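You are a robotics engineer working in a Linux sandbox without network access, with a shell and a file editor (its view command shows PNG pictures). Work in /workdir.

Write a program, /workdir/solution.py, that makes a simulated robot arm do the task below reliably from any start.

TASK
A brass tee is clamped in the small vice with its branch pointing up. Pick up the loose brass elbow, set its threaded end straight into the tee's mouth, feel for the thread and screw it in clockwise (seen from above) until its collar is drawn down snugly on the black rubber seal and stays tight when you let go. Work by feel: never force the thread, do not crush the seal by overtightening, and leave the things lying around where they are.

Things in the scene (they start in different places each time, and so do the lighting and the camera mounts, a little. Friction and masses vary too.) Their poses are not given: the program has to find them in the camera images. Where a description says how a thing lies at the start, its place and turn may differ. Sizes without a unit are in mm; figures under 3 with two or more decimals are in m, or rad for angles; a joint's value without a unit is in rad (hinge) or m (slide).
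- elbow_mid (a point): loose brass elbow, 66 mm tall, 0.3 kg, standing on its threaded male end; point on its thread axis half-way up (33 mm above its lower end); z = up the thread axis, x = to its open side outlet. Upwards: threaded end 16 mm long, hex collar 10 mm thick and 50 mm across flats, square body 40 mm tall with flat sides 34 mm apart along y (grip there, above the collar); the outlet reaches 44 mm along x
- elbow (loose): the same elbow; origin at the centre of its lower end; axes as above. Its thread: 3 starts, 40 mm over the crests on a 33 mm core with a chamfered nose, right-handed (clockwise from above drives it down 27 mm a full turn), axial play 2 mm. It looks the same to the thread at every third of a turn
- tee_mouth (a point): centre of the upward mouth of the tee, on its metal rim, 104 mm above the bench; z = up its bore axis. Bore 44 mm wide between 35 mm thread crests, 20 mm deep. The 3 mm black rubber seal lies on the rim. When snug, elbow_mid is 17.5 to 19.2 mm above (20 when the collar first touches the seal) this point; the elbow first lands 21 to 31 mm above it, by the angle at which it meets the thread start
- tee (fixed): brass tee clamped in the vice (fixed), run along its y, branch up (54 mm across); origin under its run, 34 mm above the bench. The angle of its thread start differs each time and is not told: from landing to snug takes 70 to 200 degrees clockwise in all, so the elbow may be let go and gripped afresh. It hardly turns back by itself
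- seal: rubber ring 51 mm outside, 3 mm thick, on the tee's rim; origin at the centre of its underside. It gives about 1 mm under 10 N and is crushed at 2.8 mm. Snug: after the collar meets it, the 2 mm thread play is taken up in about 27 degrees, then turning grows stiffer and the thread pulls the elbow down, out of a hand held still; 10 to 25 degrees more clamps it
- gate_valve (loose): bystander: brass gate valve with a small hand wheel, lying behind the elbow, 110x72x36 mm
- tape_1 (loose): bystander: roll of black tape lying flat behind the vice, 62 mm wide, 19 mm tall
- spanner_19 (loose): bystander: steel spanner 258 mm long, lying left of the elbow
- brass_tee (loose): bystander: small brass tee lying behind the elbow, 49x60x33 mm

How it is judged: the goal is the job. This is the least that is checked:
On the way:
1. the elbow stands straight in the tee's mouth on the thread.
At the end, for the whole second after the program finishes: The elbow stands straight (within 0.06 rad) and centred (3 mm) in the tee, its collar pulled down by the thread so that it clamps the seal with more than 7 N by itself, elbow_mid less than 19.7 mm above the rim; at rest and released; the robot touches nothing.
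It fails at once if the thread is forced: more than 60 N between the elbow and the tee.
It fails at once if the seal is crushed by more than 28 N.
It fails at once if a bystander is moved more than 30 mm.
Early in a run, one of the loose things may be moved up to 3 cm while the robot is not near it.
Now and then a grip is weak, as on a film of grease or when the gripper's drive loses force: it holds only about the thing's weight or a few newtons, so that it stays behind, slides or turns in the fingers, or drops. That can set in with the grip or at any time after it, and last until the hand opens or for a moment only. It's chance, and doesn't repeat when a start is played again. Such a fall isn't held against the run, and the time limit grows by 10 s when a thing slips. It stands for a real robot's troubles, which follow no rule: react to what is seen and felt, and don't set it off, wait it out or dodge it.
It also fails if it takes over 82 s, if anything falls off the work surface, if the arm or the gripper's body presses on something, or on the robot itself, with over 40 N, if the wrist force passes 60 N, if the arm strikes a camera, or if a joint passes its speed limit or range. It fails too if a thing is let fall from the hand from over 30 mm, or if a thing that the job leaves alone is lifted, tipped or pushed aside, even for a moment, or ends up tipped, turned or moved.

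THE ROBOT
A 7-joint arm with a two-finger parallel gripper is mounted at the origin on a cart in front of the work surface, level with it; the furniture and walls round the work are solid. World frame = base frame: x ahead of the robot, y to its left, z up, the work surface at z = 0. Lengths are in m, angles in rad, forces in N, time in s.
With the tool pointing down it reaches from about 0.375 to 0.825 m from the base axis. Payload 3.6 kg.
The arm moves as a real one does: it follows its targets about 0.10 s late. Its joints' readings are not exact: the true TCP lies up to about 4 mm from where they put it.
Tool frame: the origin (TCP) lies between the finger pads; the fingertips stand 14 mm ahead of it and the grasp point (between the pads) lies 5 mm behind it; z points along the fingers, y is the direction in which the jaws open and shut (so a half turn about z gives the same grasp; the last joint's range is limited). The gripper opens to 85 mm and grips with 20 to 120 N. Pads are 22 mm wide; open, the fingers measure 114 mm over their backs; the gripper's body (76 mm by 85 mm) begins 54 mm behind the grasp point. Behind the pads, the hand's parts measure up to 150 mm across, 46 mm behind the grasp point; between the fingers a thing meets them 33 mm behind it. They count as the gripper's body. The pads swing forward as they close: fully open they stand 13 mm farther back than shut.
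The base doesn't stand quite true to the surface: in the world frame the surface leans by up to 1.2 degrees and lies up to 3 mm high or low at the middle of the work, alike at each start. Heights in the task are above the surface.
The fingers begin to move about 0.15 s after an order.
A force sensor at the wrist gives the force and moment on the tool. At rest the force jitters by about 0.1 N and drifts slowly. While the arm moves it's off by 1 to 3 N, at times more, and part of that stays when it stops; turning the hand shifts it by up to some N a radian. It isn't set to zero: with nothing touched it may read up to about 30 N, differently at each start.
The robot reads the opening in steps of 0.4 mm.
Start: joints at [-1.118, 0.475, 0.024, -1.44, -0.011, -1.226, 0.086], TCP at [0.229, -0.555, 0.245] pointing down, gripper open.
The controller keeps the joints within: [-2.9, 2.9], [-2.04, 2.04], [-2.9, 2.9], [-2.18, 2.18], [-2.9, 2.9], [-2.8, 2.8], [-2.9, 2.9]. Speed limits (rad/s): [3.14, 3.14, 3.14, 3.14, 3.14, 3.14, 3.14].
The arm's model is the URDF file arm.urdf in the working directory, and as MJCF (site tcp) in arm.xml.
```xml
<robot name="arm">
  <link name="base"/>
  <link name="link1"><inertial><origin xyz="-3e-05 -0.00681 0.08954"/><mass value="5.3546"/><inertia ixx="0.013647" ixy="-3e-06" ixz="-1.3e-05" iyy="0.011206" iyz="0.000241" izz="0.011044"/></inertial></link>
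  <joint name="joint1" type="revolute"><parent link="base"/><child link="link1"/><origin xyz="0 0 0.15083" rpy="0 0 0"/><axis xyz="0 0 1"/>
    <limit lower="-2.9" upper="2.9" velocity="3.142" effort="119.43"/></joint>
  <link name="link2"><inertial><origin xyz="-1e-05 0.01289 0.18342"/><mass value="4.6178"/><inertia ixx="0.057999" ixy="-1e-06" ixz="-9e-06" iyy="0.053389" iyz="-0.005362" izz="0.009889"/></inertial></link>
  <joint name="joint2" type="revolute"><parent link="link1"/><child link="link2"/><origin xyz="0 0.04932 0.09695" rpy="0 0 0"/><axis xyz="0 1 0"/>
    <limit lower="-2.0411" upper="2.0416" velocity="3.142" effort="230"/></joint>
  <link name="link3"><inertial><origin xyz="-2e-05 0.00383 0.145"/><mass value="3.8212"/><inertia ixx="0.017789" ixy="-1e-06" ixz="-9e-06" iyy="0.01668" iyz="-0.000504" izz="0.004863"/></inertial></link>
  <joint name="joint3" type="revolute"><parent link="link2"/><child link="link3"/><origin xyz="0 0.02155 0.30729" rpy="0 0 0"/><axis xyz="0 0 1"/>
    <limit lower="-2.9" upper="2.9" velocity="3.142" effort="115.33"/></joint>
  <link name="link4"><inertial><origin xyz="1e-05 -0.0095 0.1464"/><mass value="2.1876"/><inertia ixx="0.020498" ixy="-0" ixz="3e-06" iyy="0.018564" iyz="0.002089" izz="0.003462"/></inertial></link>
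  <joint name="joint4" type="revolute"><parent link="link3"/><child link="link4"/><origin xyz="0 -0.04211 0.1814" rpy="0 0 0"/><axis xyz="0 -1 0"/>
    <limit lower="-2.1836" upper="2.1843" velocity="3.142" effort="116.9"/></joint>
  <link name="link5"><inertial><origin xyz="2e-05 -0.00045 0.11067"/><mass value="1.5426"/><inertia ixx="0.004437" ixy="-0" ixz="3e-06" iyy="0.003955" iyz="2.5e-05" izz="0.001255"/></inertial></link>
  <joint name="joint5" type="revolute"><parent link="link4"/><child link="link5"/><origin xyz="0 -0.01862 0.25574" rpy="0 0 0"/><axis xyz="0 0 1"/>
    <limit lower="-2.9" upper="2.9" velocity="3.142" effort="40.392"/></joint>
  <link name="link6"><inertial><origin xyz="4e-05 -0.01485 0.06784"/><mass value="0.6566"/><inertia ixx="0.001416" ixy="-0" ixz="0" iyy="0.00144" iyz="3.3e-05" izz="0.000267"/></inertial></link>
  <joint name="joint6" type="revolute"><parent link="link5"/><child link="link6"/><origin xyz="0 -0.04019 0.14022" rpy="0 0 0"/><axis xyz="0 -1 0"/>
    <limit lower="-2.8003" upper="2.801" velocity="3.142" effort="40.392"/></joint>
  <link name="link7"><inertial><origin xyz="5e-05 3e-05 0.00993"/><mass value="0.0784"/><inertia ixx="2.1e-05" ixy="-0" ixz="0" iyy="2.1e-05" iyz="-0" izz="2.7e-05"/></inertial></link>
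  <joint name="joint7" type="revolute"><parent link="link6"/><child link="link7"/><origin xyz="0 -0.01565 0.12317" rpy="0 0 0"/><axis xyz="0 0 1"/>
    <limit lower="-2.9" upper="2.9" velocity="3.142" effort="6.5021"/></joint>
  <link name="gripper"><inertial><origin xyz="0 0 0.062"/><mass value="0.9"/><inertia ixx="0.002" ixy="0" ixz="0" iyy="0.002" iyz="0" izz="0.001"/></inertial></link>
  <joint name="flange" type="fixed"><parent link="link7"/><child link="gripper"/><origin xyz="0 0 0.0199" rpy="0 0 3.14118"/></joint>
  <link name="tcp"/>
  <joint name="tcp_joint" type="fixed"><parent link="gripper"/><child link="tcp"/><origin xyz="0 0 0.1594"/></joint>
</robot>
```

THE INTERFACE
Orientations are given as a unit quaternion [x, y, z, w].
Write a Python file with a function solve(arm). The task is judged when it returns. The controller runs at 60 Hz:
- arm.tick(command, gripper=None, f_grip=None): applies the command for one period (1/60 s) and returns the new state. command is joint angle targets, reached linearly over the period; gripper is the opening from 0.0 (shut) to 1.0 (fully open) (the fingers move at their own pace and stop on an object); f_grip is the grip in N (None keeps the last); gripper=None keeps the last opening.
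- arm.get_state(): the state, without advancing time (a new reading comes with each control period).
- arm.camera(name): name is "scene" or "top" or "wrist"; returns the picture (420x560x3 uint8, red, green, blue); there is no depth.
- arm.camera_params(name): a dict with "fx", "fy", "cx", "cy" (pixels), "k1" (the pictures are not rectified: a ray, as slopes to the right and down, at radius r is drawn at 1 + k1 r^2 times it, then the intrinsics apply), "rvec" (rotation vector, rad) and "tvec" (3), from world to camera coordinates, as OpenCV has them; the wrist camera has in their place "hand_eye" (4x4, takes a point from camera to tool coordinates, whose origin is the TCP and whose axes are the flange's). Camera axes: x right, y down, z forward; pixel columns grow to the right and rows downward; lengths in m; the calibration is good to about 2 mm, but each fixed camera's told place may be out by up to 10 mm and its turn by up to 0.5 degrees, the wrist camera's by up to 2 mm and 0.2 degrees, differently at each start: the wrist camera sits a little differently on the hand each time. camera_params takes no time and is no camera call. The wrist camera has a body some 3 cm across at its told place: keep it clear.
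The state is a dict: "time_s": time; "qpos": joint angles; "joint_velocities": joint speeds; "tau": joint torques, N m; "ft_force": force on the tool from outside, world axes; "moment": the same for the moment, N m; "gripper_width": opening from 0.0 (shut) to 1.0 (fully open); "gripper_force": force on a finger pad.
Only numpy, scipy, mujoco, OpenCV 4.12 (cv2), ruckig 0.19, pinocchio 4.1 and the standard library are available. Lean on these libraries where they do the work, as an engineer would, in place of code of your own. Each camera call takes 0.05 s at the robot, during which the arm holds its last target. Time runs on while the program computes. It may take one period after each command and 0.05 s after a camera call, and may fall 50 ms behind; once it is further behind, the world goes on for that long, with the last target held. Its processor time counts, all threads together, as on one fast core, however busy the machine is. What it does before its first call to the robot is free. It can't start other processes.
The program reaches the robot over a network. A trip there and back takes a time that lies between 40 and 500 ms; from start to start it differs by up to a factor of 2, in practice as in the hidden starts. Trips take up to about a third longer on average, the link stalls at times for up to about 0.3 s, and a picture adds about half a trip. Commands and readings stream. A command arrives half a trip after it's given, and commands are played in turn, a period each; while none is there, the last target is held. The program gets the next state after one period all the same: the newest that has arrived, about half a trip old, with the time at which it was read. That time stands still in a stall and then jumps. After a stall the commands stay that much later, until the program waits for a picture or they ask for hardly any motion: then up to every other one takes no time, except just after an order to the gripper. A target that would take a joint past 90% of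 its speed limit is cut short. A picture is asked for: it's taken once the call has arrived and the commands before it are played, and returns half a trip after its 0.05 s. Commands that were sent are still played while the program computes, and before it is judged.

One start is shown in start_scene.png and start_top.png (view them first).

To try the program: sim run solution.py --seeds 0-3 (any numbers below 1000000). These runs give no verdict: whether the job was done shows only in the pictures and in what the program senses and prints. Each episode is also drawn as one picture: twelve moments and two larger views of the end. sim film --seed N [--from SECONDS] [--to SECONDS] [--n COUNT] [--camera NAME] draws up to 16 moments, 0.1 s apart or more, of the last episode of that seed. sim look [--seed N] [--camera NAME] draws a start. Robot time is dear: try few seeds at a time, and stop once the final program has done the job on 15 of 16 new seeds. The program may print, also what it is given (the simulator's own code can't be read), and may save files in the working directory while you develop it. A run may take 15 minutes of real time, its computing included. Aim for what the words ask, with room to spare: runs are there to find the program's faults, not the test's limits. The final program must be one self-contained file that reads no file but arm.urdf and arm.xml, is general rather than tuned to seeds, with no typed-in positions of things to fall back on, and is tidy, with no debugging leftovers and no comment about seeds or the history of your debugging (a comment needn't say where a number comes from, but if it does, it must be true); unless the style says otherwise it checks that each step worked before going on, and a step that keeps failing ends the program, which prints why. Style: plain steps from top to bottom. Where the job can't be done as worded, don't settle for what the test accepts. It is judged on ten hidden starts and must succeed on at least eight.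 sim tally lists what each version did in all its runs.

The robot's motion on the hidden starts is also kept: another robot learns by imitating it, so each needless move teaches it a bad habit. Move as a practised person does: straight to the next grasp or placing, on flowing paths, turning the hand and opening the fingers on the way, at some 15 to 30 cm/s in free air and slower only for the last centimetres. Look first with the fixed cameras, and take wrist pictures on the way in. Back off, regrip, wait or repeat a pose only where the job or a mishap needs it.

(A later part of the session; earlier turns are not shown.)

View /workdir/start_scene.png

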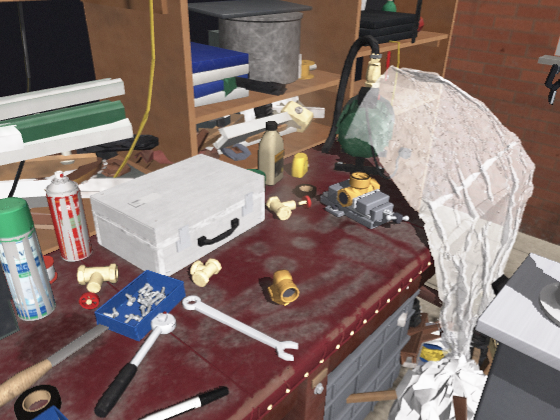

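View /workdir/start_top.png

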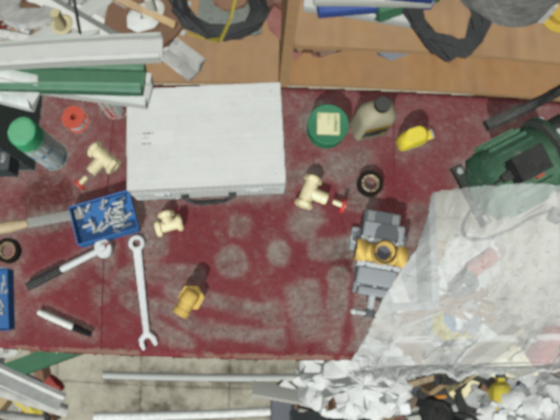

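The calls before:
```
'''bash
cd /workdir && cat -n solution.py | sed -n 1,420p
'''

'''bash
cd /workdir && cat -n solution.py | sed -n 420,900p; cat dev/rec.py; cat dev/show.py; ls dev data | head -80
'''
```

```text
     1	"""Pick up the brass elbow and screw it into the tee until it clamps the seal.
     2	
     3	The fixed cameras give rough places. Wrist pictures give the elbow's pose, the bench's lean and the
     4	tee's mouth. The screwing goes by feel and ends on the moment that the clamped seal sets against the turn.
     5	Units are m, rad, N and s.
     6	"""
     7	from collections import namedtuple
     8	
     9	import cv2
    10	import mujoco
    11	import numpy as np
    12	import ruckig
    13	from scipy.interpolate import BPoly
    14	from scipy.ndimage import map_coordinates
    15	from scipy.optimize import least_squares
    16	from scipy.spatial.transform import Rotation
    17	
    18	cv2.setNumThreads(1)
    19	
    20	DT = 1 / 60
    21	UP = np.array([0.0, 0.0, 1.0])
    22	TRIES = 4
    23	
    24	# The parts.
    25	RIM_HEIGHT = 0.104
    26	SEAL_THICKNESS = 0.003
    27	SEAL_RADIUS = 0.02375           # middle of the ring, between the 44 mm bore and its 51 mm outer edge
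    28	SEATED_DEPTH = 0.013            # of the elbow's lower end below the rim when the collar meets the seal
    29	LEAD = 0.027 / (2 * np.pi)      # descent per radian of turn
    30	BODY_WIDTH = 0.034
    31	BODY_LENGTH = 0.061             # from the body's back to the outlet's end
    32	ELBOW_CENTRE = np.array([0.008, 0.0, 0.038])
    33	LYING_ROLL = np.radians(101)    # a toppled elbow rests on its collar and the top of its body
    34	
    35	# The hand and its path.
    36	STROKE = 0.085
    37	OPENING = 0.056
    38	GRIP_FORCE = 70.0
    39	GRIP_HEIGHT = 0.044             # TCP above the elbow's lower end: the fingertips just clear the collar
    40	LOOK_HEIGHT = 0.135             # TCP above the bench for a wrist picture of the elbow
    41	CRUISE_HEIGHT = 0.46            # draws the first move up over the clutter at the bench's end
    42	REACH = 0.79
    43	WOUND_BACK = -2.2               # last joint at landing, which leaves room for the whole screwing turn
    44	SENSOR_TO_THREAD = 0.195
    45	
    46	# Screwing.
    47	SEAL_TORQUE = 0.013             # N m of friction per newton on the seal
    48	THREAD_TORQUE = 0.007           # N m per newton with which the thread pulls
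    49	RUB_TORQUE = 0.065              # more than the free thread takes
    50	SNUG_LOADS = (15.5, 12.5)       # felt load on the seal that ends the turn: less when friction is low,
    51	SNUG_SINKS = (0.0014, 0.002)    # which shows in how far the elbow has sunk into the seal by then
    52	
    53	Mark = namedtuple("Mark", "yaw height")
    54	
    55	
    56	class Failure(Exception):
    57	    """A step did not work."""
    58	
    59	
    60	class Unseen(Failure):
    61	    """A picture does not show what was looked for."""
    62	
    63	
    64	class Dropped(Failure):
    65	    """The elbow is not, or no longer, properly between the fingers."""
    66	
    67	
    68	class Jammed(Failure):
    69	    """The elbow stands in the tee but cannot be brought snug."""
    70	
    71	
    72	class Missed(Failure):
    73	    """The elbow has not found the thread, or binds in it."""
    74	
    75	
    76	# ---------------------------------------------------------------- geometry
    77	
    78	def frame(position=(0, 0, 0), rotation=np.eye(3)):
    79	    pose = np.eye(4)
    80	    pose[:3, :3], pose[:3, 3] = rotation, position
    81	    return pose
    82	
    83	
    84	def transform(pose, points):
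    85	    return points @ pose[:3, :3].T + pose[:3, 3]
    86	
    87	
    88	def rotation_of(vector):
    89	    return cv2.Rodrigues(np.asarray(vector, float))[0]
    90	
    91	
    92	def lean_of(axis):
    93	    """Rotation vector that tips the vertical onto a unit axis."""
    94	    return np.cross(UP, axis) / np.sinc(np.arccos(np.clip(axis[2], -1, 1)) / np.pi)
    95	
    96	
    97	def pointing_down(yaw):
    98	    c, s = np.cos(yaw), np.sin(yaw)
    99	    return np.array([[c, s, 0], [s, -c, 0], [0, 0, -1.0]])
   100	
   101	
   102	def yaw_of(pose):
   103	    return np.arctan2(pose[1, 0], pose[0, 0])
   104	
   105	
   106	def azimuth(vector):
   107	    return np.arctan2(vector[1], vector[0])
   108	
   109	
   110	def nearest(angle, to, period=2 * np.pi):
   111	    """The angle, give or take whole periods, that lies nearest to another."""
   112	    return to + (angle - to + period / 2) % period - period / 2
   113	
   114	
   115	def yaw_over(point, last_joint):
   116	    """The hand's yaw over a point when the last joint stands at about the given angle."""
   117	    return azimuth(point) + 0.1 - last_joint
   118	
   119	
   120	def smoothstep(x):
   121	    x = np.clip(x, 0, 1)
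   122	    return x * x * (3 - 2 * x)
   123	
   124	
   125	# ---------------------------------------------------------------- pictures
   126	
   127	class Picture:
   128	    """An image with its lens model and the camera's pose in the world."""
   129	
   130	    def __init__(self, image, params, tool=None):
   131	        self.image = image.astype(np.float32)
   132	        self.tool = tool
   133	        self.focal = np.array([params["fx"], params["fy"]])
   134	        self.centre = np.array([params["cx"], params["cy"]])
   135	        self.k1 = params["k1"]
   136	        if tool is None:
   137	            self.to_camera = frame(params["tvec"], rotation_of(params["rvec"]))
   138	        else:
   139	            self.to_camera = np.linalg.inv(tool @ params["hand_eye"])
   140	        self.eye = np.linalg.inv(self.to_camera)[:3, 3]
   141	
   142	    def slopes(self, points):
   143	        local = transform(self.to_camera, points)
   144	        return local[..., :2] / local[..., 2:]
   145	
   146	    def pixels(self, points):
   147	        slopes = self.slopes(points)
   148	        return slopes * (1 + self.k1 * (slopes ** 2).sum(-1, keepdims=True)) * self.focal + self.centre
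   149	
   150	    def undistort(self, pixels):
   151	        drawn = ((pixels - self.centre) / self.focal)[:, None]
   152	        return cv2.undistortPoints(drawn, np.eye(3), np.array([self.k1, 0, 0, 0]))[:, 0]
   153	
   154	    def point_at(self, slopes, height):
   155	        ray = np.r_[slopes, 1] @ self.to_camera[:3, :3]
   156	        return self.eye + ray * (height - self.eye[2]) / ray[2]
   157	
   158	    def on_level(self, channel, xs, ys, height):
   159	        """Resample an image channel on a horizontal grid; returns it with the grid's points."""
   160	        points = np.stack(np.meshgrid(xs, ys, [height], indexing="ij"), -1)[:, :, 0]
   161	        return cv2.remap(channel, self.pixels(points).astype(np.float32), None, cv2.INTER_LINEAR), points
   162	
   163	    def brass(self):
   164	        """0..1 for each pixel: deep yellow, unlike the red bench and the pale fittings."""
   165	        red, green, blue = cv2.split(self.image)
   166	        yellow = np.clip(((green - blue) / (green + 10) - 0.24) / 0.14, 0, 1)
   167	        return yellow * np.clip((green / (red + 1) - 0.6) / 0.08, 0, 1) * (green > 40) * (red > 0.95 * green)
   168	
   169	    def brass_outlines(self):
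   170	        """Slopes of the outlines of brass things, less the stretches made by the black fingers and the frame."""
   171	        _, green, blue = cv2.split(self.image)
   172	        glare = np.maximum(green - 245, 0)      # highlights clip the green and pale the yellow
   173	        yellow = cv2.resize(0.85 * green + glare - blue, None, fx=3, fy=3) > 23
   174	        hidden = cv2.dilate(cv2.inRange(self.image, (0, 0, 0), (54, 54, 54)), np.ones((5, 5)))
   175	        hidden[[0, -1]], hidden[:, [0, -1]] = 255, 255
   176	        brass, outlines = self.brass(), []
   177	        for contour in cv2.findContours(yellow.astype(np.uint8), cv2.RETR_EXTERNAL, cv2.CHAIN_APPROX_NONE)[0]:
   178	            points = contour[::6, 0]
   179	            points = points[hidden[points[:, 1] // 3, points[:, 0] // 3] == 0]
   180	            if len(points) > 30:
   181	                inside = cv2.fillPoly(np.zeros(brass.shape, np.uint8), [contour // 3], 1) > 0
   182	                if brass[inside].mean() > 0.4:
   183	                    outlines.append(self.undistort((points + 0.5) / 3 - 0.5))
   184	        return outlines
   185	
   186	
   187	# ------------------------------------------------- rough places, from afar
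   188	
   189	def elbow_from_above(x, y):
   190	    return (np.hypot(x, y) < 0.026) | ((x > 0) & (x < 0.044) & (abs(y) < 0.018))
   191	
   192	
   193	def tee_from_above(x, y):
   194	    radius = np.hypot(x, y)
   195	    return (((abs(x) < 0.021) & (abs(y) < 0.052)) | (radius < 0.027)) & (radius > 0.017)
   196	
   197	
   198	def best_match(top, scene, shape, height):
   199	    """Find a brass shape in the top view, within reach, where the scene view shows brass too: (score, point, yaw)."""
   200	    cell, half = 0.004, 14
   201	    xs, ys = np.arange(0.25, REACH + 0.06, cell), np.arange(-0.4, REACH, cell)
   202	    plan, points = top.on_level(top.brass(), xs, ys, height)
   203	    side = scene.brass()
   204	    support = np.mean([scene.on_level(side, xs, ys, height + step)[0] for step in (-0.012, 0.008)], 0)
   205	    support = cv2.dilate(cv2.blur(support, (5, 5)), np.ones((9, 9)))
   206	    support *= np.linalg.norm(points[..., :2], axis=-1) < REACH
   207	    x, y = np.mgrid[-half:half + 1, -half:half + 1] * cell
   208	    plan, matches = np.pad(plan, half), []
   209	    for yaw in np.arange(0, 2 * np.pi, np.pi / 12):
   210	        c, s = np.cos(yaw), np.sin(yaw)
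   211	        inside = shape(c * x + s * y, c * y - s * x).astype(np.float32)
   212	        template = (2 * inside - (np.hypot(x, y) < half * cell)) / inside.sum()
   213	        score = cv2.matchTemplate(plan, template, cv2.TM_CCORR) * support
   214	        matches.append((score.max(), points[np.unravel_index(score.argmax(), score.shape)], yaw))
   215	    return max(matches, key=lambda match: match[0])
   216	
   217	
   218	def survey(top, scene):
   219	    """Rough pose of the elbow and place of the tee's mouth."""
   220	    elbow_score, elbow, yaw = best_match(top, scene, elbow_from_above, 0.04)
   221	    tee_score, tee, _ = best_match(top, scene, tee_from_above, 0.085)
   222	    if elbow_score < 0.35 or tee_score < 0.15 or np.linalg.norm((elbow - tee)[:2]) < 0.05:
   223	        raise Unseen("the fixed cameras do not show both the elbow and the tee")
   224	    return frame([*elbow[:2], 0], rotation_of(yaw * UP)), np.array([*tee[:2], RIM_HEIGHT])
   225	
   226	
   227	# ------------------------------------- exact poses, from the wrist camera
   228	
   229	def elbow_parts():
   230	    """The elbow's outward shape in its own frame, as convex point sets: thread, collar, body, outlet, bead."""
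   231	    turn = np.linspace(0, 2 * np.pi, 24, endpoint=False)
   232	    c, s = np.cos(turn), np.sin(turn)
   233	
   234	    def layer(x, y, z):
   235	        return np.column_stack(np.broadcast_arrays(x, y, z))
   236	
   237	    square = (abs(c) ** 3.6 + abs(s) ** 3.6) ** (-1 / 3.6)
   238	    body = [(26, 17, 17), (40, 18, 17), (50, 18.5, 17.4), (56, 17.4, 16), (61, 15.6, 14.5), (64, 9, 9), (66, 3, 3)]
   239	    parts = [[layer(radius * c, radius * s, z) for z, radius in ((0, 14), (3, 17), (16, 17))],
   240	             [layer(28.87 * c[::4], 28.87 * s[::4], z) for z in (16, 26)],
   241	             [layer(a * square * c, b * square * s, z) for z, a, b in body],
   242	             [layer(x, 16.3 * c, 46.2 + 16.3 * s) for x in (5, 44)],
   243	             [layer(x, 18.1 * c, 46.2 + 18.1 * s) for x in (31, 44)]]
   244	    return [np.vstack(part) / 1000 for part in parts]
   245	
   246	
   247	ELBOW = elbow_parts()
   248	STANDING = [frame(ELBOW_CENTRE[2] * UP) @ frame(-ELBOW_CENTRE)]
   249	LYING = [frame(0.023 * UP, rotation_of([roll, 0, 0])) @ frame(-ELBOW_CENTRE) for roll in (LYING_ROLL, -LYING_ROLL)]
   250	
   251	
   252	def outline_error(picture, pose, outline):
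   253	    """Distance in pixels from each outline point to the silhouette of the elbow at a pose; negative inside."""
   254	    distances = []
   255	    for part in ELBOW:
   256	        slopes = picture.slopes(transform(pose, part))
   257	        hull = slopes[cv2.convexHull(slopes.astype(np.float32), returnPoints=False)[:, 0]]
   258	        normals = (np.roll(hull, -1, 0) - hull)[:, ::-1] * (1, -1)
   259	        normals /= np.linalg.norm(normals, axis=1, keepdims=True) + 1e-12
   260	        distances.append((outline @ normals.T - (normals * hull).sum(1)).max(1))
   261	    return np.min(distances, 0) * picture.focal[0]
   262	
   263	
   264	def fit_elbow(picture, outline, guess, axes, spread, tolerance):
   265	    """Fit the elbow to an outline; spread is how far it may shift along and turn about the given axes.
   266	
   267	    Returns the pose and the outline points' distances from it.
   268	    """
   269	    pivot = frame(transform(guess, GRIP_HEIGHT * UP), axes)
   270	    local = np.linalg.inv(pivot) @ guess
   271	
   272	    def pose_of(x):
   273	        return pivot @ frame(x[:3] * spread[:3], rotation_of(x[3:] * spread[3:])) @ local
   274	
   275	    def residuals(x):
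   276	        return np.r_[outline_error(picture, pose_of(x), outline), 2 * x]
   277	
   278	    fit = least_squares(residuals, np.zeros(6), loss="cauchy", f_scale=tolerance, max_nfev=15, ftol=1e-3)
   279	    return pose_of(fit.x), np.abs(fit.fun[:-6])
   280	
   281	
   282	def find_loose_elbow(picture, near, rests):
   283	    """Pose of the elbow on the bench in one of the given ways of resting, starting with the brass nearest a point."""
   284	    def middle(slopes):
   285	        return picture.point_at((slopes.min(0) + slopes.max(0)) / 2, 0.035)
   286	
   287	    def laid_over(outline, rest, yaw):
   288	        pose = frame(middle(outline) * (1, 1, 0) - 0.003 * UP, rotation_of(yaw * UP)) @ rest
   289	        return frame(middle(outline) - middle(picture.slopes(transform(pose, np.vstack(ELBOW))))) @ pose
   290	
   291	    for outline in sorted(picture.brass_outlines(), key=lambda o: np.linalg.norm(middle(o) - near))[:3]:
   292	        starts = [laid_over(outline, rest, yaw) for rest in rests for yaw in np.arange(0, 2 * np.pi, np.pi / 12)]
   293	        starts.sort(key=lambda start: np.abs(outline_error(picture, start, outline[::3])).mean())
   294	        rough = [fit_elbow(picture, outline[::3], start, np.eye(3), [0.02, 0.02, 0.003, 0, 0, 0.5], 4.0)
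   295	                 for start in starts[:2 + len(rests)]]
   296	        pose = max(rough, key=lambda fit: np.sum(fit[1] < 2))[0]
   297	        sway, share = (0.002, 0.7) if is_standing(pose) else (0.03, 0.55)
   298	        pose, errors = fit_elbow(picture, outline, pose, np.eye(3), [0.01, 0.01, 0.005, sway, sway, 0.2], 1.0)
   299	        if np.mean(errors < 1.5) > share and len(errors) > 70:
   300	            return pose
   301	    raise Unseen("the wrist camera does not show the elbow on the bench")
   302	
   303	
   304	def is_standing(elbow):
   305	    return elbow[2, 2] > 0.9
   306	
   307	
   308	def held_outline(picture, pose, slack):
   309	    """The outline points within some pixels of where the held elbow should be."""
   310	    outline = np.vstack([np.empty((0, 2)), *picture.brass_outlines()])
   311	    outline = outline[outline_error(picture, pose, outline) < slack]
   312	    if len(outline) < 50:
   313	        raise Dropped("the wrist camera does not show the elbow in the hand")
   314	    return outline
   315	
   316	
   317	def find_gripped_elbow(picture, elbow):
   318	    """Pose in the tool frame of the elbow just gripped, which the pads hold square."""
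   319	    in_hand = np.linalg.inv(picture.tool) @ elbow
   320	    pose = picture.tool @ frame(in_hand[:3, 3] * (1, 0, 1), pointing_down(0 if in_hand[0, 0] > 0 else np.pi))
   321	    outline = held_outline(picture, pose, 15)
   322	    for tolerance in (4.0, 0.8):
   323	        pose, errors = fit_elbow(picture, outline, pose, pose[:3, :3], [0.003, 0.003, 0.001, 0, 0, 0], tolerance)
   324	    if np.sum(errors < 1.5) < 60:
   325	        raise Dropped("the elbow does not sit square between the fingers")
   326	    return np.linalg.inv(picture.tool) @ pose
   327	
   328	
   329	def find_carried_elbow(picture, in_hand):
   330	    """Pose of the carried elbow in the tool frame, and whether it has slid or swung between the pads."""
   331	    gripped = picture.tool @ in_hand
   332	    outline = held_outline(picture, gripped, 70)
   333	    starts = [gripped @ frame(GRIP_HEIGHT * UP, rotation_of([0, pitch, 0])) @ frame(-(GRIP_HEIGHT + slide) * UP)
   334	              for pitch in np.arange(-0.6, 0.61, 0.15) for slide in np.arange(0, 0.025, 0.006)]
   335	    starts.sort(key=lambda start: np.minimum(np.abs(outline_error(picture, start, outline[::3])), 10).sum())
   336	    axes, spread = gripped[:3, :3], [0.005, 0, 0.005, 0, 0.1, 0]
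   337	    rough = [fit_elbow(picture, outline[::3], start, axes, spread, 3.0) for start in starts[:3]]
   338	    pose, errors = fit_elbow(picture, outline, max(rough, key=lambda fit: np.sum(fit[1] < 1.5))[0], axes, spread, 0.8)
   339	    if np.sum(errors < 1) < 50:
   340	        raise Dropped("the wrist camera does not show the elbow in the hand")
   341	    if np.sum(np.abs(outline_error(picture, gripped, outline)) < 1) > 0.7 * np.sum(errors < 1):
   342	        return in_hand, False
   343	    return np.linalg.inv(picture.tool) @ pose, True
   344	
   345	
   346	def find_mouth(picture, guess):
   347	    """Centre of the tee's rim, from the black ring of the seal."""
   348	    cell, lift = 0.001, SEAL_THICKNESS / 2 * UP
   349	    red = cv2.GaussianBlur(picture.image[..., 0], (0, 0), 0.6)
   350	    around = cv2.morphologyEx(red, cv2.MORPH_CLOSE, cv2.getStructuringElement(cv2.MORPH_ELLIPSE, (13, 13)))
   351	    span = np.arange(-0.07, 0.07, cell)
   352	    dark_lines, points = picture.on_level((around - red) / (around + 30), guess[0] + span, guess[1] + span,
   353	                                          (guess + lift)[2])
   354	    ring = (abs(np.hypot(*np.mgrid[-27:28, -27:28]) * cell - SEAL_RADIUS) < 0.0012).astype(np.float32)
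   355	    score = cv2.filter2D(dark_lines, -1, ring, borderType=cv2.BORDER_CONSTANT)
   356	    centre = points[np.unravel_index(score.argmax(), score.shape)]
   357	
   358	    turn = np.linspace(0, 2 * np.pi, 96, endpoint=False)
   359	    spokes = np.column_stack([np.cos(turn), np.sin(turn), 0 * turn])
   360	    offsets = np.linspace(0, 0.003, 31)
   361	
   362	    def residuals(c, rays):
   363	        hits = picture.eye + rays * ((c[2] - picture.eye[2]) / rays[:, 2:])
   364	        return (np.linalg.norm(hits - c, axis=1) - SEAL_RADIUS) * 1000
   365	
   366	    for _ in range(2):
   367	        edges, seen = [], True
   368	        for radii in (SEAL_RADIUS - offsets, SEAL_RADIUS + offsets):
   369	            pixels = picture.pixels(centre + spokes[:, None] * radii[:, None])
   370	            profile = map_coordinates(red, [pixels[..., 1], pixels[..., 0]], order=1)
   371	            rise = np.diff(profile)
   372	            weight = np.maximum(rise - 0.5 * rise.max(1, keepdims=True), 1e-9)
   373	            edges.append(weight @ (radii[1:] + radii[:-1]) / 2 / weight.sum(1))
   374	            seen = seen & (profile.max(1) > 1.2 * profile.min(1) + 10)
   375	        if seen.sum() < 40:
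   376	            raise Unseen("the wrist camera does not show the tee's seal")
   377	        rays = (centre + spokes * np.mean(edges, 0)[:, None] - picture.eye)[seen]
   378	        fit = least_squares(residuals, centre, loss="cauchy", f_scale=0.2, x_scale=0.001, args=(rays,))
   379	        centre = fit.x
   380	    if np.sum(abs(fit.fun) < 0.4) < 40 or abs(centre[2] - RIM_HEIGHT) > 0.015:
   381	        raise Unseen("the dark ring in the wrist picture is not the tee's seal")
   382	    return centre - lift
   383	
   384	
   385	def find_bench_normal(top, wrist, foot):
   386	    """Upward normal of the bench: the lean at which its stains agree in the top view and a wrist picture."""
   387	    cell, window, margin = 0.0015, 21, 25
   388	    span = np.arange(-0.22, 0.22, cell)
   389	    grains, masks = [], []
   390	    for picture, blur in ((top, 0.8), (wrist, 1.5)):
   391	        red, green, blue = cv2.split(picture.image)
   392	        bench = (red > 55) & (red < 253) & (green < 0.98 * red) & (green - blue < 0.2 * green)
   393	        plan, points = picture.on_level(np.dstack([green / (red + 1), bench]), foot[0] + span, foot[1] + span, foot[2])
   394	        mask = cv2.erode((plan[..., 1] > 0.99).astype(np.float32), np.ones((3, 3)))
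   395	        fine, coarse = (cv2.GaussianBlur(plan[..., 0] * mask, (0, 0), sigma)
   396	                        / (cv2.GaussianBlur(mask, (0, 0), sigma) + 1e-3) for sigma in (blur, 3.5))
   397	        grains.append((fine - coarse) * mask)
   398	        masks.append(mask)
   399	
   400	    match = cv2.matchTemplate(np.pad(grains[0], margin), grains[1], cv2.TM_CCORR)
   401	    shift = np.array(np.unravel_index(match.argmax(), match.shape)) - margin
   402	    both = np.roll(masks[0], -shift, (0, 1)) * masks[1]
   403	    plans = [np.clip(128 + 40 * grain * both / grain[both > 0].std(), 0, 255).astype(np.uint8)
   404	             for grain in (grains[1], np.roll(grains[0], -shift, (0, 1)))]
   405	    usable = (cv2.blur(both, (window, window)) > 0.97).astype(np.uint8)
   406	    marks = cv2.goodFeaturesToTrack(plans[0], 400, 0.01, 5, mask=usable, blockSize=11)
   407	    if marks is None or len(marks) < 25:
   408	        raise Unseen("the wrist picture shows too little of the bench")
   409	    moved, found, _ = cv2.calcOpticalFlowPyrLK(*plans, marks, None, winSize=(window, window), maxLevel=1)
   410	    found = found[:, 0] > 0
   411	    rays = [points[0, 0] + np.pad(cells * cell, ((0, 0), (0, 1))) - picture.eye
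   412	            for cells, picture in ((moved[found, 0, ::-1] + shift, top), (marks[found, 0, ::-1], wrist))]
   413	
   414	    def residuals(x):
   415	        normal, scale_and_turn = np.r_[x[:2], 1], np.array([[1 + x[2], x[3]], [-x[3], 1 + x[2]]])
   416	        hits = [picture.eye - foot + ray * ((foot - picture.eye) @ normal / (ray @ normal))[:, None]
   417	                for picture, ray in zip((top, wrist), rays)]
   418	        return (hits[0][:, :2] @ scale_and_turn + x[4:] - hits[1][:, :2]).ravel() * 1000
   419	
   420	    fit = least_squares(residuals, np.r_[0, 0, 0, 0, -shift * cell], loss="soft_l1")
```

```text
   420	    fit = least_squares(residuals, np.r_[0, 0, 0, 0, -shift * cell], loss="soft_l1")
   421	    fit = least_squares(residuals, fit.x, loss="cauchy", f_scale=0.2)
   422	    if np.median(np.abs(fit.fun)) > 0.5 or np.linalg.norm(fit.x[:2]) > 0.03:
   423	        raise Unseen("the bench's stains do not agree in the top and wrist pictures")
   424	    return np.r_[fit.x[:2], 1] / np.linalg.norm([*fit.x[:2], 1])
   425	
   426	
   427	# ------------------------------------------------------------------- robot
   428	
   429	class Robot:
   430	    """Commands the hand by the place, yaw and lean of its working point, and reads its sensors.
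   431	
   432	    The working point is the TCP while the hand is empty and the elbow's lower end while it is held.
   433	    """
   434	
   435	    def __init__(self, arm):
   436	        self.model = mujoco.MjModel.from_xml_path("arm.xml")
   437	        self.data = mujoco.MjData(self.model)
   438	        self.arm = arm
   439	        self.free_readings = []
   440	        self.offset = np.zeros((3, 6))          # of the wrist sensor: constant, cos(yaw) and sin(yaw) terms
   441	        self.wrench = np.zeros(6)               # smoothed, less the offset
   442	        self.state = arm.get_state()
   443	        self.read(self.state)
   444	        self.joints, self.yaw, self.opening = np.array(self.state["qpos"]), yaw_of(self.tool), STROKE
   445	        self.work_with(frame())
   446	
   447	    def forward(self, joints):
   448	        self.data.qpos[:] = joints
   449	        mujoco.mj_kinematics(self.model, self.data)
   450	        return frame(self.data.site_xpos[0], self.data.site_xmat[0].reshape(3, 3))
   451	
   452	    def inverse(self, goal):
   453	        """Joint angles for a tool pose, next to the last ones; the third joint keeps its angle."""
   454	        joints, jacobian, used = self.joints.copy(), np.zeros((6, 7)), [0, 1, 3, 4, 5, 6]
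   455	        for _ in range(10):
   456	            pose = self.forward(joints)
   457	            error = np.r_[goal[:3, 3] - pose[:3, 3], Rotation.from_matrix(goal[:3, :3] @ pose[:3, :3].T).as_rotvec()]
   458	            if (np.abs(error).max() < 1e-6 and np.all(np.abs(joints) < self.model.jnt_range[:, 1] - 0.01)
   459	                    and np.abs(joints - self.joints).max() < 2.8 * DT):
   460	                return joints
   461	            mujoco.mj_comPos(self.model, self.data)
   462	            mujoco.mj_jacSite(self.model, self.data, jacobian[:3], jacobian[3:], 0)
   463	            joints[used] += np.linalg.solve(jacobian[:, used], error)
   464	        raise Failure("the arm cannot reach the next pose")
   465	
   466	    def work_with(self, work):
   467	        """Make a frame given in tool coordinates (z downward) the working point, without moving."""
   468	        self.work = work
   469	        pose = self.forward(self.joints) @ work
   470	        self.point, self.lean = pose[:3, 3], lean_of(-pose[:3, 2])
   471	        self.yaw = nearest(yaw_of(rotation_of(-self.lean) @ pose[:3, :3]), self.yaw)
   472	
   473	    def hold(self, in_hand):
   474	        """Work with the lower end of the elbow, given its pose in the tool frame; the pads centre it sideways."""
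   475	        facing = pointing_down(0 if in_hand[0, 0] > 0 else np.pi)
   476	        self.work_with(frame(in_hand[:3, 3] * (1, 0, 1), in_hand[:3, :3] @ facing))
   477	
   478	    def step(self):
   479	        goal = frame(self.point, rotation_of(self.lean) @ pointing_down(self.yaw)) @ np.linalg.inv(self.work)
   480	        self.joints = self.inverse(goal)
   481	        self.read(self.arm.tick(self.joints, self.opening / STROKE, GRIP_FORCE))
   482	
   483	    def read(self, state):
   484	        self.fresh = state["time_s"] > self.state["time_s"]     # false while the link stalls
   485	        self.state = state
   486	        self.tool = self.forward(state["qpos"])
   487	        self.reading = np.r_[state["ft_force"], state["moment"]]
   488	        self.yaw_terms = np.r_[1, self.tool[:2, 0]]
   489	        if self.fresh:
   490	            self.wrench += 0.3 * (self.reading - self.yaw_terms @ self.offset - self.wrench)
   491	
   492	    @property
   493	    def measured_point(self):
   494	        return transform(self.tool, self.work[:3, 3])
   495	
   496	    @property
   497	    def width(self):
   498	        return self.state["gripper_width"] * STROKE
   499	
   500	    @property
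   501	    def push(self):
   502	        """Force with which the hand pushes down."""
   503	        return self.wrench[2]
   504	
   505	    @property
   506	    def torque(self):
   507	        """Moment that resists a clockwise turn."""
   508	        return -self.tool[:3, 2] @ self.wrench[3:]
   509	
   510	    @property
   511	    def cocking(self):
   512	        """Moment that tips the elbow in its thread."""
   513	        return (self.wrench[3:] - np.cross(SENSOR_TO_THREAD * self.tool[:3, 2], self.wrench[:3]))[:2]
   514	
   515	    def is_empty(self):
   516	        return self.width < BODY_WIDTH - 0.005
   517	
   518	    def move(self, points, yaw=None, lean=None, speed=0.3, end_speed=0.0, turn_span=(0.0, 1.0), stop=None):
   519	        """Follow the Bezier curve with these control points, turning and leaning the hand over a span of it.
   520	
   521	        Brakes early if stop() comes true.
   522	        """
   523	        curve = BPoly(np.vstack([self.point, *points])[:, None], [0, 1])
   524	        pace = np.linalg.norm(curve(np.linspace(0, 1, 30), 1), axis=1) + 1e-6
   525	        first_yaw, first_lean = self.yaw, self.lean
   526	        turn = 0.0 if yaw is None else yaw - first_yaw
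   527	        tilt = np.zeros(3) if lean is None else lean - first_lean
   528	        span = turn_span[1] - turn_span[0]
   529	        length = max(pace.max(), 0.005, 0.85 * speed * (abs(turn) + 2 * np.linalg.norm(tilt)) / span)
   530	        plan, output, generator = ruckig.InputParameter(1), ruckig.OutputParameter(1), ruckig.Ruckig(1, DT)
   531	        plan.target_position, plan.target_velocity = [1.0], [end_speed / pace[-1]]
   532	        plan.max_velocity, plan.max_acceleration, plan.max_jerk = [speed / length], [0.7 / length], [2.5 / length]
   533	        result = ruckig.Result.Working
   534	        while result == ruckig.Result.Working:
   535	            result = generator.update(plan, output)
   536	            output.pass_to_input(plan)
   537	            done = min(output.new_position[0], 1.0)
   538	            turned = smoothstep((done - turn_span[0]) / span)
   539	            self.point, self.yaw, self.lean = curve(done), first_yaw + turn * turned, first_lean + tilt * turned
   540	            self.step()
   541	            if np.linalg.norm(self.lean) < 0.05:
   542	                self.free_readings.append(np.r_[self.yaw_terms, self.reading])
   543	            if stop and stop():
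   544	                plan.control_interface, plan.target_velocity = ruckig.ControlInterface.Velocity, [0.0]
   545	
   546	    def comply(self, sink, turn):
   547	        """One period of sinking (m/s) and turning clockwise (rad/s) while yielding to sideways force."""
   548	        if self.fresh:
   549	            side = self.wrench[:3] * (1, 1, 0)
   550	            give = 0.0003 * side * (1 - 1 / max(np.linalg.norm(side), 1.0))
   551	            self.point = self.point + DT * (give - sink * rotation_of(self.lean) @ UP)
   552	            self.yaw -= DT * turn
   553	        self.step()
   554	
   555	    def settle(self):
   556	        """Wait until the arm has come to rest."""
   557	        calm = 0
   558	        for _ in range(90):
   559	            self.step()
   560	            near = np.abs(self.state["qpos"] - self.joints).max() < 0.01
   561	            calm = calm + self.fresh if near and np.abs(self.state["joint_velocities"]).max() < 0.015 else 0
   562	            if calm == 4:
   563	                return
   564	
   565	    def look(self, camera):
   566	        before = self.state["qpos"]
   567	        image = self.arm.camera(camera)
   568	        self.read(self.arm.get_state())
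   569	        tool = self.forward((before + self.state["qpos"]) / 2) if camera == "wrist" else None
   570	        return Picture(image, self.arm.camera_params(camera), tool)
   571	
   572	    def zero_sensor(self):
   573	        """Null the present reading; how it shifts with the hand's yaw is fitted to the readings in free air."""
   574	        readings = np.array(self.free_readings)
   575	        self.offset = np.linalg.lstsq(readings[:, :3], readings[:, 3:], rcond=None)[0]
   576	        self.offset[:, 2] = 0
   577	        rest = []
   578	        for _ in range(5):
   579	            self.step()
   580	            rest.append(self.reading - self.yaw_terms @ self.offset)
   581	        self.offset[0] += np.mean(rest, 0)
   582	        self.wrench[:] = 0
   583	
   584	    def set_fingers(self, opening):
   585	        """Order an opening and wait until the fingers have stopped."""
   586	        self.opening = opening
   587	        widths = []
   588	        for _ in range(150):
   589	            self.step()
   590	            if self.fresh:
   591	                widths.append(self.width)
   592	            if len(widths) > 4 and np.ptp(widths[-4:]) < 0.0005 and (np.ptp(widths) > 0.004 or len(widths) > 45):
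   593	                return
   594	
   595	
   596	# ------------------------------------------------------------------- steps
   597	
   598	def look_pose(elbow):
   599	    """Place and yaw from which to picture a standing elbow: above it, facing its flats, with little wrist turn."""
   600	    yaw = nearest(yaw_of(elbow), yaw_over(elbow[:3, 3], WOUND_BACK / 2), np.pi)
   601	    return np.r_[elbow[:2, 3], LOOK_HEIGHT] - 0.01 * pointing_down(yaw)[:, 0], yaw
   602	
   603	
   604	def fly_to_elbow(robot, elbow):
   605	    """Swing round the base and over the bench's end to just above the elbow."""
   606	    start, (end, yaw) = robot.point[:2], look_pose(elbow)
   607	    middle = (start + end[:2]) / np.linalg.norm(start + end[:2]) * np.linalg.norm(start)
   608	    guides = [start + 0.1 * (middle - start), middle, end[:2] + 0.25 * (middle - end[:2])]
   609	    robot.move([*(np.r_[guide, CRUISE_HEIGHT] for guide in guides), end], yaw, np.zeros(3))
   610	
   611	
   612	def inspect_elbow(robot, top, elbow):
   613	    """Exact pose of the elbow and the bench's normal; a poor picture is taken again from higher up."""
   614	    for attempt in range(TRIES):
   615	        robot.settle()
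   616	        picture = robot.look("wrist")
   617	        try:
   618	            elbow = find_loose_elbow(picture, elbow[:3, 3], STANDING)
   619	            return elbow, find_bench_normal(top, picture, elbow[:3, 3])
   620	        except Unseen as trouble:
   621	            print(f"Looking again: {trouble}.")
   622	            robot.move([robot.point + 0.035 * UP - 0.015 * robot.tool[:3, 0]])
   623	    raise Failure("the elbow and the bench round it cannot be made out")
   624	
   625	
   626	def grip_elbow(robot, elbow, normal):
   627	    """Go down square to the bench and grip the elbow's flats. Returns its pose in the hand."""
   628	    grip = elbow[:3, 3] + GRIP_HEIGHT * normal
   629	    yaw = nearest(yaw_of(elbow), robot.yaw, np.pi)
   630	    if abs(yaw - yaw_over(grip, 0)) > 2.75:     # beyond the last joint's range
   631	        yaw = nearest(yaw, yaw_over(grip, 0), np.pi)
   632	    robot.opening = OPENING
   633	    robot.move([grip + 0.075 * normal, grip + 0.05 * normal, grip], yaw, lean_of(normal), speed=0.17,
   634	               turn_span=(0, 0.5))
   635	    robot.set_fingers(0.0)
   636	    if abs(robot.width - BODY_WIDTH) > 0.003:
   637	        raise Dropped(f"the fingers closed to {robot.width * 1000:.0f} mm, not on the elbow's flats")
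   638	    return find_gripped_elbow(robot.look("wrist"), elbow)
   639	
   640	
   641	def carry_to_tee(robot, in_hand, mouth, normal, distance):
   642	    """Lift the elbow to just beside the mouth, where the wrist camera sees both, with the wrist wound back."""
   643	    robot.hold(in_hand)
   644	    yaw = yaw_over(mouth, WOUND_BACK)
   645	    side = pointing_down(yaw)[:, 1]
   646	    view = mouth + distance * side * np.sign(side[1]) + 0.028 * UP
   647	    corner = np.r_[robot.point[:2], view[2] + 0.01]
   648	    robot.move([corner - 0.02 * UP, corner + 0.25 * (view - corner), view], yaw, lean_of(normal),
   649	               turn_span=(0.15, 1), stop=robot.is_empty)
   650	    robot.settle()
   651	    if robot.is_empty():
   652	        raise Dropped("the elbow slid out of the fingers")
   653	
   654	
   655	def inspect_tee(robot, in_hand, mouth):
   656	    """From one picture: the elbow's pose in the hand, whether it has slipped, and the mouth's exact place."""
   657	    picture = robot.look("wrist")
   658	    in_hand, slipped = find_carried_elbow(picture, in_hand)
   659	    # The pads centre the elbow, so its sideways offset in the picture is the camera's own error.
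   660	    return in_hand, slipped, find_mouth(picture, mouth) - in_hand[1, 3] * picture.tool[:3, 1]
   661	
   662	
   663	def set_into_mouth(robot, in_hand, mouth, normal):
   664	    """Bring the elbow over the mouth and lower it until it lands on the thread."""
   665	    robot.hold(in_hand)
   666	    robot.zero_sensor()
   667	    entry = mouth + SEAL_THICKNESS * normal
   668	    corner = entry + 0.025 * normal
   669	    robot.move([corner, corner, entry], lean=lean_of(normal), speed=0.2, end_speed=0.006, turn_span=(0, 0.6),
   670	               stop=robot.is_empty)
   671	    # Above the rim it takes a firmer touch: an elbow that has slid down in a weak grip is pushed back up.
   672	    while robot.push < (4 if robot.measured_point[2] < mouth[2] else 8) and not robot.is_empty():
   673	        if (mouth - robot.point)[2] > SEATED_DEPTH + 0.012:
   674	            raise Missed("the elbow does not land on anything")
   675	        robot.comply(0.006, 0)
   676	    if robot.is_empty():
   677	        raise Dropped("the elbow slid out of the fingers")
   678	    if (mouth - robot.measured_point)[2] < -0.0015:
   679	        raise Missed("the elbow has landed on the rim")
   680	
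   681	
   682	def seal_load(robot):
   683	    """Load on the seal, from the moment against the turn; what the hand pushes, the thread need not pull."""
   684	    return (robot.torque + THREAD_TORQUE * min(robot.push, 6)) / (SEAL_TORQUE + THREAD_TORQUE)
   685	
   686	
   687	def screw_down(robot, mouth, slipped):
   688	    """Turn clockwise, riding lightly on the thread, until the seal is clamped.
   689	
   690	    Returns None when it is, or else the reason for gripping afresh.
   691	    """
   692	    rate, cocking = 0.0, np.zeros(2)
   693	    start = now = last_free = last_sunk = Mark(robot.yaw, robot.measured_point[2])
   694	    while seal_load(robot) < np.interp(last_free.height - now.height, SNUG_SINKS, SNUG_LOADS):
   695	        now = Mark(robot.yaw, robot.measured_point[2])
   696	        cocking += 0.1 * (robot.cocking - cocking)
   697	        rubbing = robot.torque > RUB_TORQUE
   698	        if abs(robot.width - BODY_WIDTH) > 0.002 or (rubbing and robot.state["gripper_force"] < GRIP_FORCE / 2):
   699	            return "the grip has gone weak"
   700	        if (rubbing and mouth[2] - now.height < SEATED_DEPTH - 0.005) or np.linalg.norm(robot.wrench[:3]) > 35:
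   701	            raise Missed("the thread binds")
   702	        if rubbing and (slipped or np.linalg.norm(cocking) > 0.6):
   703	            return "the elbow sits askew in the fingers"
   704	        if robot.torque < 0.03:
   705	            last_free = now
   706	        if now.height < last_sunk.height - 0.0015:
   707	            last_sunk = now
   708	        if last_sunk.yaw - now.yaw > 1.6:
   709	            raise Missed("the elbow turns without sinking")
   710	        if robot.joints[6] > 2.7:
   711	            raise Jammed("the elbow turns without growing snug")
   712	        rate += np.clip(np.interp(robot.torque, [0.02, 0.06, 0.18], [0.7, 0.35, 0.2]) - rate, -3 * DT, 0.8 * DT)
   713	        # The hand never rises: the big joints stick when they reverse.
   714	        robot.comply(np.clip((10 - robot.push) / 8, 0, 1.5) * LEAD * rate, rate)
   715	    depth, sunk = mouth[2] - now.height, last_free.height - now.height
   716	    print(f"Snug at {robot.torque:.2f} N m after {np.degrees(start.yaw - now.yaw):.0f} degrees, the last "
   717	          f"{np.degrees(last_free.yaw - now.yaw):.0f} of them sinking {1000 * sunk:.1f} mm into the seal; "
   718	          f"the elbow's end is {1000 * depth:.1f} mm below the rim.")
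   719	    return None
   720	
   721	
   722	def tighten(robot, mouth, normal, slipped):
   723	    """Screw the elbow snug, gripping afresh when the grip has let it slip."""
   724	    for attempt in range(TRIES):
   725	        trouble = screw_down(robot, mouth, slipped and attempt == 0)
   726	        if trouble is None:
   727	            return
   728	        print(f"Gripping afresh: {trouble}.")
   729	        regrip(robot, mouth, normal)
   730	    raise Jammed(trouble)
   731	
   732	
   733	def let_go(robot, normal):
   734	    """Open the fingers and draw the hand up clear of the elbow."""
   735	    robot.set_fingers(OPENING)
   736	    if robot.width < OPENING - 0.005:
   737	        raise Failure("the fingers do not open")
   738	    robot.move([robot.point + 0.06 * normal], speed=0.2)
   739	
   740	
   741	# -------------------------------------------------------------- recoveries
   742	
   743	def regrip(robot, mouth, normal):
   744	    """Let the elbow settle square in the tee, and grip it afresh."""
   745	    least_depth = SEATED_DEPTH - 0.002 if robot.torque > RUB_TORQUE else 0.002
   746	    robot.settle()
   747	    overrun = np.arcsin(np.clip((robot.width - BODY_WIDTH + 0.001) / 0.022, 0, 0.7))    # pads prised off the flats
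   748	    depth = np.clip((mouth - robot.measured_point)[2], least_depth, SEATED_DEPTH + 0.001)
   749	    grip = np.r_[robot.point[:2], mouth[2] - depth] + GRIP_HEIGHT * normal
   750	    robot.set_fingers(OPENING)
   751	    robot.work_with(frame())
   752	    robot.move([grip], robot.yaw + overrun, lean_of(normal), speed=0.1)
   753	    robot.settle()
   754	    robot.set_fingers(0.0)
   755	    robot.work_with(frame(GRIP_HEIGHT * UP))
   756	    if abs(robot.width - BODY_WIDTH) > 0.003:
   757	        raise Jammed("the elbow in the tee cannot be gripped afresh")
   758	
   759	
   760	def back_out(robot, mouth):
   761	    """Raise the elbow clear of the mouth, unscrewing it for as long as the thread holds it."""
   762	    deadline, rate = robot.state["time_s"] + 15, 0.0
   763	    while robot.measured_point[2] < mouth[2] + 0.008:
   764	        if robot.state["time_s"] > deadline or robot.push < -35:
   765	            raise Failure("the elbow is stuck in the tee's mouth")
   766	        rate += np.clip((0.6 if robot.joints[6] > WOUND_BACK - 0.3 else 0.0) - rate, -3 * DT, 2 * DT)
   767	        robot.comply(-0.006 * np.clip(1 + robot.push / 6, 0, 1), -rate)
   768	
   769	
   770	def find_lost_elbow(robot, point, yaw):
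   771	    """Open the hand, go to a vantage point and return the pose of the elbow on the bench."""
   772	    robot.work_with(frame())
   773	    robot.opening = STROKE
   774	    robot.move([np.r_[robot.point[:2], max(robot.point[2], point[2])], point], yaw, np.zeros(3), turn_span=(0.3, 1))
   775	    robot.settle()
   776	    return find_loose_elbow(robot.look("wrist"), point * (1, 1, 0), STANDING + LYING)
   777	
   778	
   779	def shift_lying_elbow(robot, elbow, goal, slant, first_yaw, last_yaw):
   780	    """Grip the elbow between its back and its outlet, with the hand slanted to its axis, and set it down at a goal.
   781	
   782	    The hand's yaws at picking and at placing are those nearest to the given ones.
   783	    """
   784	    side = np.sign(elbow[2, 1])
   785	    hold, axis = np.array([0.0135, 0.005 * side, 0.048]), np.array([0, side * np.sin(slant), np.cos(slant)])
   786	    stations = []
   787	    for pose in (elbow, goal):
   788	        back = pose[:3, :3] @ axis
   789	        jaws = rotation_of(-lean_of(back)) @ pose[:3, 0]
   790	        stations.append((transform(pose, hold), back, azimuth(jaws) + np.pi / 2))
   791	    (pick, pick_back, pick_yaw), (place, place_back, place_yaw) = stations
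   792	    yaw = nearest(pick_yaw, first_yaw, np.pi)
   793	    above = [np.r_[point[:2], LOOK_HEIGHT + 0.02] for point in (pick + 0.05 * pick_back, pick, place)]
   794	    robot.move([above[0]], yaw, lean_of(pick_back))
   795	    robot.move([pick + 0.07 * pick_back, pick + 0.04 * pick_back, pick], speed=0.15)
   796	    robot.set_fingers(0.0)
   797	    if abs(robot.width - BODY_LENGTH) > 0.006:
   798	        raise Dropped("the fingers did not close on the toppled elbow")
   799	    robot.move([above[1], above[1] + 0.05 * UP, above[2] + 0.05 * UP, above[2], place + 0.014 * UP],
   800	               nearest(place_yaw + yaw - pick_yaw, last_yaw), lean_of(place_back), turn_span=(0.2, 0.8),
   801	               stop=robot.is_empty)
   802	    robot.settle()
   803	    if robot.is_empty():
   804	        raise Dropped("the toppled elbow slid out of the fingers")
   805	    free = robot.push
   806	    while robot.push < free + 4 and robot.point[2] > place[2] - 0.006:
   807	        robot.point = robot.point - 0.01 * DT * robot.fresh * UP
   808	        robot.step()
   809	    robot.set_fingers(STROKE)
   810	    robot.move([place + 0.04 * place_back, place + 0.06 * place_back, above[2] + 0.05 * place_back * (1, 1, 0)],
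   811	               speed=0.2)
   812	
   813	
   814	def stand_up(robot, elbow, home):
   815	    """Stand a toppled elbow on its old place: lay it there with its top away from the tee, then swing it upright."""
   816	    away, side = azimuth(home) + np.pi / 2, np.sign(elbow[2, 1])
   817	    lying = frame(home, rotation_of((away + side * np.pi / 2) * UP)) @ LYING[0 if side > 0 else 1]
   818	    standing = frame(home, rotation_of((away - side * np.pi / 2) * UP))
   819	    shift_lying_elbow(robot, elbow, lying, LYING_ROLL, yaw_over(elbow[:3, 3], 0), yaw_over(home, 0))
   820	    shift_lying_elbow(robot, lying, standing, np.radians(60), away, away - np.pi)
   821	    return standing
   822	
   823	
   824	def recover_elbow(robot, home, mouth, normal):
   825	    """Find the elbow after the hand has lost it, stand it up if it has toppled, and return its pose."""
   826	    robot.work_with(frame())
   827	    vantage = np.r_[robot.point[:2], max(robot.point[2], LOOK_HEIGHT)], robot.yaw
   828	    for attempt in range(TRIES + 2):
   829	        try:
   830	            elbow = find_lost_elbow(robot, *vantage)
   831	            if not is_standing(elbow):
   832	                vantage = look_pose(stand_up(robot, elbow, home))
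   833	            elif np.linalg.norm((elbow[:3, 3] - robot.point)[:2]) > 0.04:
   834	                vantage = look_pose(elbow)
   835	            else:
   836	                return elbow
   837	        except (Unseen, Dropped) as trouble:
   838	            print(f"Looking again: {trouble}.")
   839	            middle = (home + mouth) / 2
   840	            yaw = yaw_over(middle, 0 if attempt % 2 else WOUND_BACK)
   841	            vantage = np.r_[middle[:2], 0.3], yaw
   842	    raise Failure("the dropped elbow cannot be recovered")
   843	
   844	
   845	# ----------------------------------------------------------------- the job
   846	
   847	def screw_elbow_into_tee(robot):
   848	    top = robot.look("top")
   849	    elbow, mouth = survey(top, robot.look("scene"))
   850	    fly_to_elbow(robot, elbow)
   851	    elbow, normal = inspect_elbow(robot, top, elbow)
   852	    home, in_hand, slipped = elbow[:3, 3], None, False
   853	    for view_distance in (0.07, 0.06, 0.085, 0.07):
   854	        try:
   855	            if in_hand is None:
   856	                in_hand = grip_elbow(robot, elbow, normal)
   857	            carry_to_tee(robot, in_hand, mouth, normal, view_distance)
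   858	            in_hand, has_moved, mouth = inspect_tee(robot, in_hand, mouth)
   859	            slipped = slipped or has_moved
   860	            set_into_mouth(robot, in_hand, mouth, normal)
   861	            tighten(robot, mouth, normal, slipped)
   862	            let_go(robot, normal)
   863	            return
   864	        except Dropped as trouble:
   865	            print(f"Picking up again: {trouble}.")
   866	            elbow, in_hand, slipped = recover_elbow(robot, home, mouth, normal), None, False
   867	        except Missed as trouble:
   868	            print(f"Setting in again: {trouble}.")
   869	            back_out(robot, mouth)
   870	        except Unseen as trouble:
   871	            print(f"Looking again: {trouble}.")
   872	        except Jammed:
   873	            let_go(robot, normal)
   874	            raise
   875	    raise Failure("the elbow could not be started in the thread")
   876	
   877	
   878	def solve(arm):
   879	    robot = Robot(arm)
   880	    try:
   881	        screw_elbow_into_tee(robot)
   882	        print("Done.")
   883	    except Failure as failure:
   884	        print(f"Stopped: {failure}.")
import sys,pickle,time,os,traceback,numpy as np
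sys.path.insert(0,"/workdir");sys.dont_write_bytecode=True
import solution
class W:
    def __init__(s,a): s.a=a;s.log=[];s.pics=[]
    def tick(s,q,gripper=None,f_grip=None):
        st=s.a.tick(q,gripper,f_grip);s.log.append((np.array(q),gripper,st));return st
    def get_state(s): return s.a.get_state()
    def camera_params(s,n): return s.a.camera_params(n)
    def camera(s,n):
        im=s.a.camera(n);s.pics.append((n,im,s.a.camera_params(n),s.a.get_state()));return im
def solve(arm,W=W):
    np.set_printoptions(precision=4,suppress=True,linewidth=150)
    w=W(arm)
    try: solution.solve(w)
    except Exception: print(traceback.format_exc())
    tag="%04d"%(abs(w.pics[0][2]["tvec"][0]*1e6)%10000)+"_%d"%(time.time()%100000)
    print("tag",tag);pickle.dump((w.log,w.pics),open(f"/workdir/data/r_{tag}.pkl","wb"))
import sys,pickle,glob,time;sys.path[:0]=[".","dev"]
from solution import *
from probe1 import fk
from plot import plot
log,pics=pickle.load(open(sorted(glob.glob(f"data/r_*{sys.argv[1]}*"))[-1],"rb"))
t=np.array([s["time_s"] for q,g,s in log]);W=np.array([np.r_[s["ft_force"],s["moment"]] for q,g,s in log])
P=[fk(s["qpos"]) for q,g,s in log];C=[fk(q) for q,g,s in log]
p=np.array([a[0] for a in P]);c=np.array([a[0] for a in C]);A=np.array([np.r_[1,a[1][:2,0]] for a in P])
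w=np.array([s["gripper_width"]*85 for q,g,s in log]);wr=[x for x in pics if x[0]=="wrist"]
t0=float(sys.argv[2]);t1=float(sys.argv[3]) if len(sys.argv)>3 else 999
tv=[x[3]["time_s"] for x in wr if x[3]["gripper_width"]<.5 and fk(x[3]["qpos"])[0][2]>.12];tv=tv[0] if tv else t[-1]
free=(t<tv)&(p[:,2]>.07);X=np.c_[A,w<40];b=np.linalg.lstsq(X[free],W[free],rcond=None)[0];W=W-np.c_[A,0*w+1]@b
m=(t>=t0)&(t<=t1);e=np.where(m)[0][len(np.where(m)[0])//2]
plot("dev/f.png",t[m],[("Fxy",W[m,:2]),("Fz",W[m,2]),("Mxy",W[m,3:5]),("Mz,-tau7",np.c_[W[m,5],[s["tau"][6] for q,g,s in log if t0<=s["time_s"]<=t1]]),("z meas,cmd",np.c_[p[m,2],c[m,2]]*1000),("xy",np.c_[p[m,:2]-p[e,:2],c[m,:2]-p[e,:2]]*1000),("q7",np.degrees([[s["qpos"][6],q[6]] for q,g,s in log])[m]),("width,gf",np.c_[w,[s["gripper_force"] for q,g,s in log]][m])],H=150)
T=[x[1][...,::-1] for x in wr];T+=[T[0]*0]*(-len(T)%3)
cv2.imwrite("dev/w.png",np.vstack([np.hstack(T[i:i+3]) for i in range(0,len(T),3)]))
data:
p0_1799216000473_983.pkl
p0_1799216001228_986.pkl
p0_1799216001339_985.pkl
p0_1799216001348_982.pkl
p1_262.pkl
p1_351.pkl
r_2222_19735.pkl
r_2401_17825.pkl
r_2401_18188.pkl
r_2594_19327.pkl
r_3426_19166.pkl
r_3490_18969.pkl
r_3764_17905.pkl
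r_3764_18767.pkl
r_4063_16859.pkl
r_4063_17207.pkl
r_4063_17565.pkl
r_4077_19635.pkl
r_4077_19731.pkl
r_4326_19325.pkl
r_4577_19286.pkl
r_5130_19277.pkl
r_5259_17898.pkl
r_5259_18764.pkl
r_5628_18906.pkl
r_6371_19225.pkl
r_6536_17905.pkl
r_7007_17826.pkl
r_7007_18190.pkl
r_7078_17560.pkl
r_7213_16860.pkl
r_7213_17203.pkl
r_7213_17562.pkl
r_7360_19581.pkl
r_7390_18962.pkl
r_7433_18233.pkl
r_7703_18232.pkl
r_7730_19282.pkl
r_7802_17207.pkl
r_7802_17562.pkl
r_7879_19578.pkl
r_8047_17908.pkl
r_8047_18849.pkl
r_8074_19283.pkl
r_8185_17830.pkl
r_8185_18189.pkl
r_9674_17825.pkl
r_9674_18189.pkl

dev:
ana.py
drop.py
f.png
f0.png
f1.png
f_drop.py
f_off.py
f_stay.py
f_weak.py
m.py
m2.py
m3.py
m4.py
m5.py
m6.py
mk.py
plot.py
probe0.py
probe1.py
rec.py
scene.png
scenes.png
servo.py
show.py
t1.py
t10.py
t11.py
t2.py
t3.py
```

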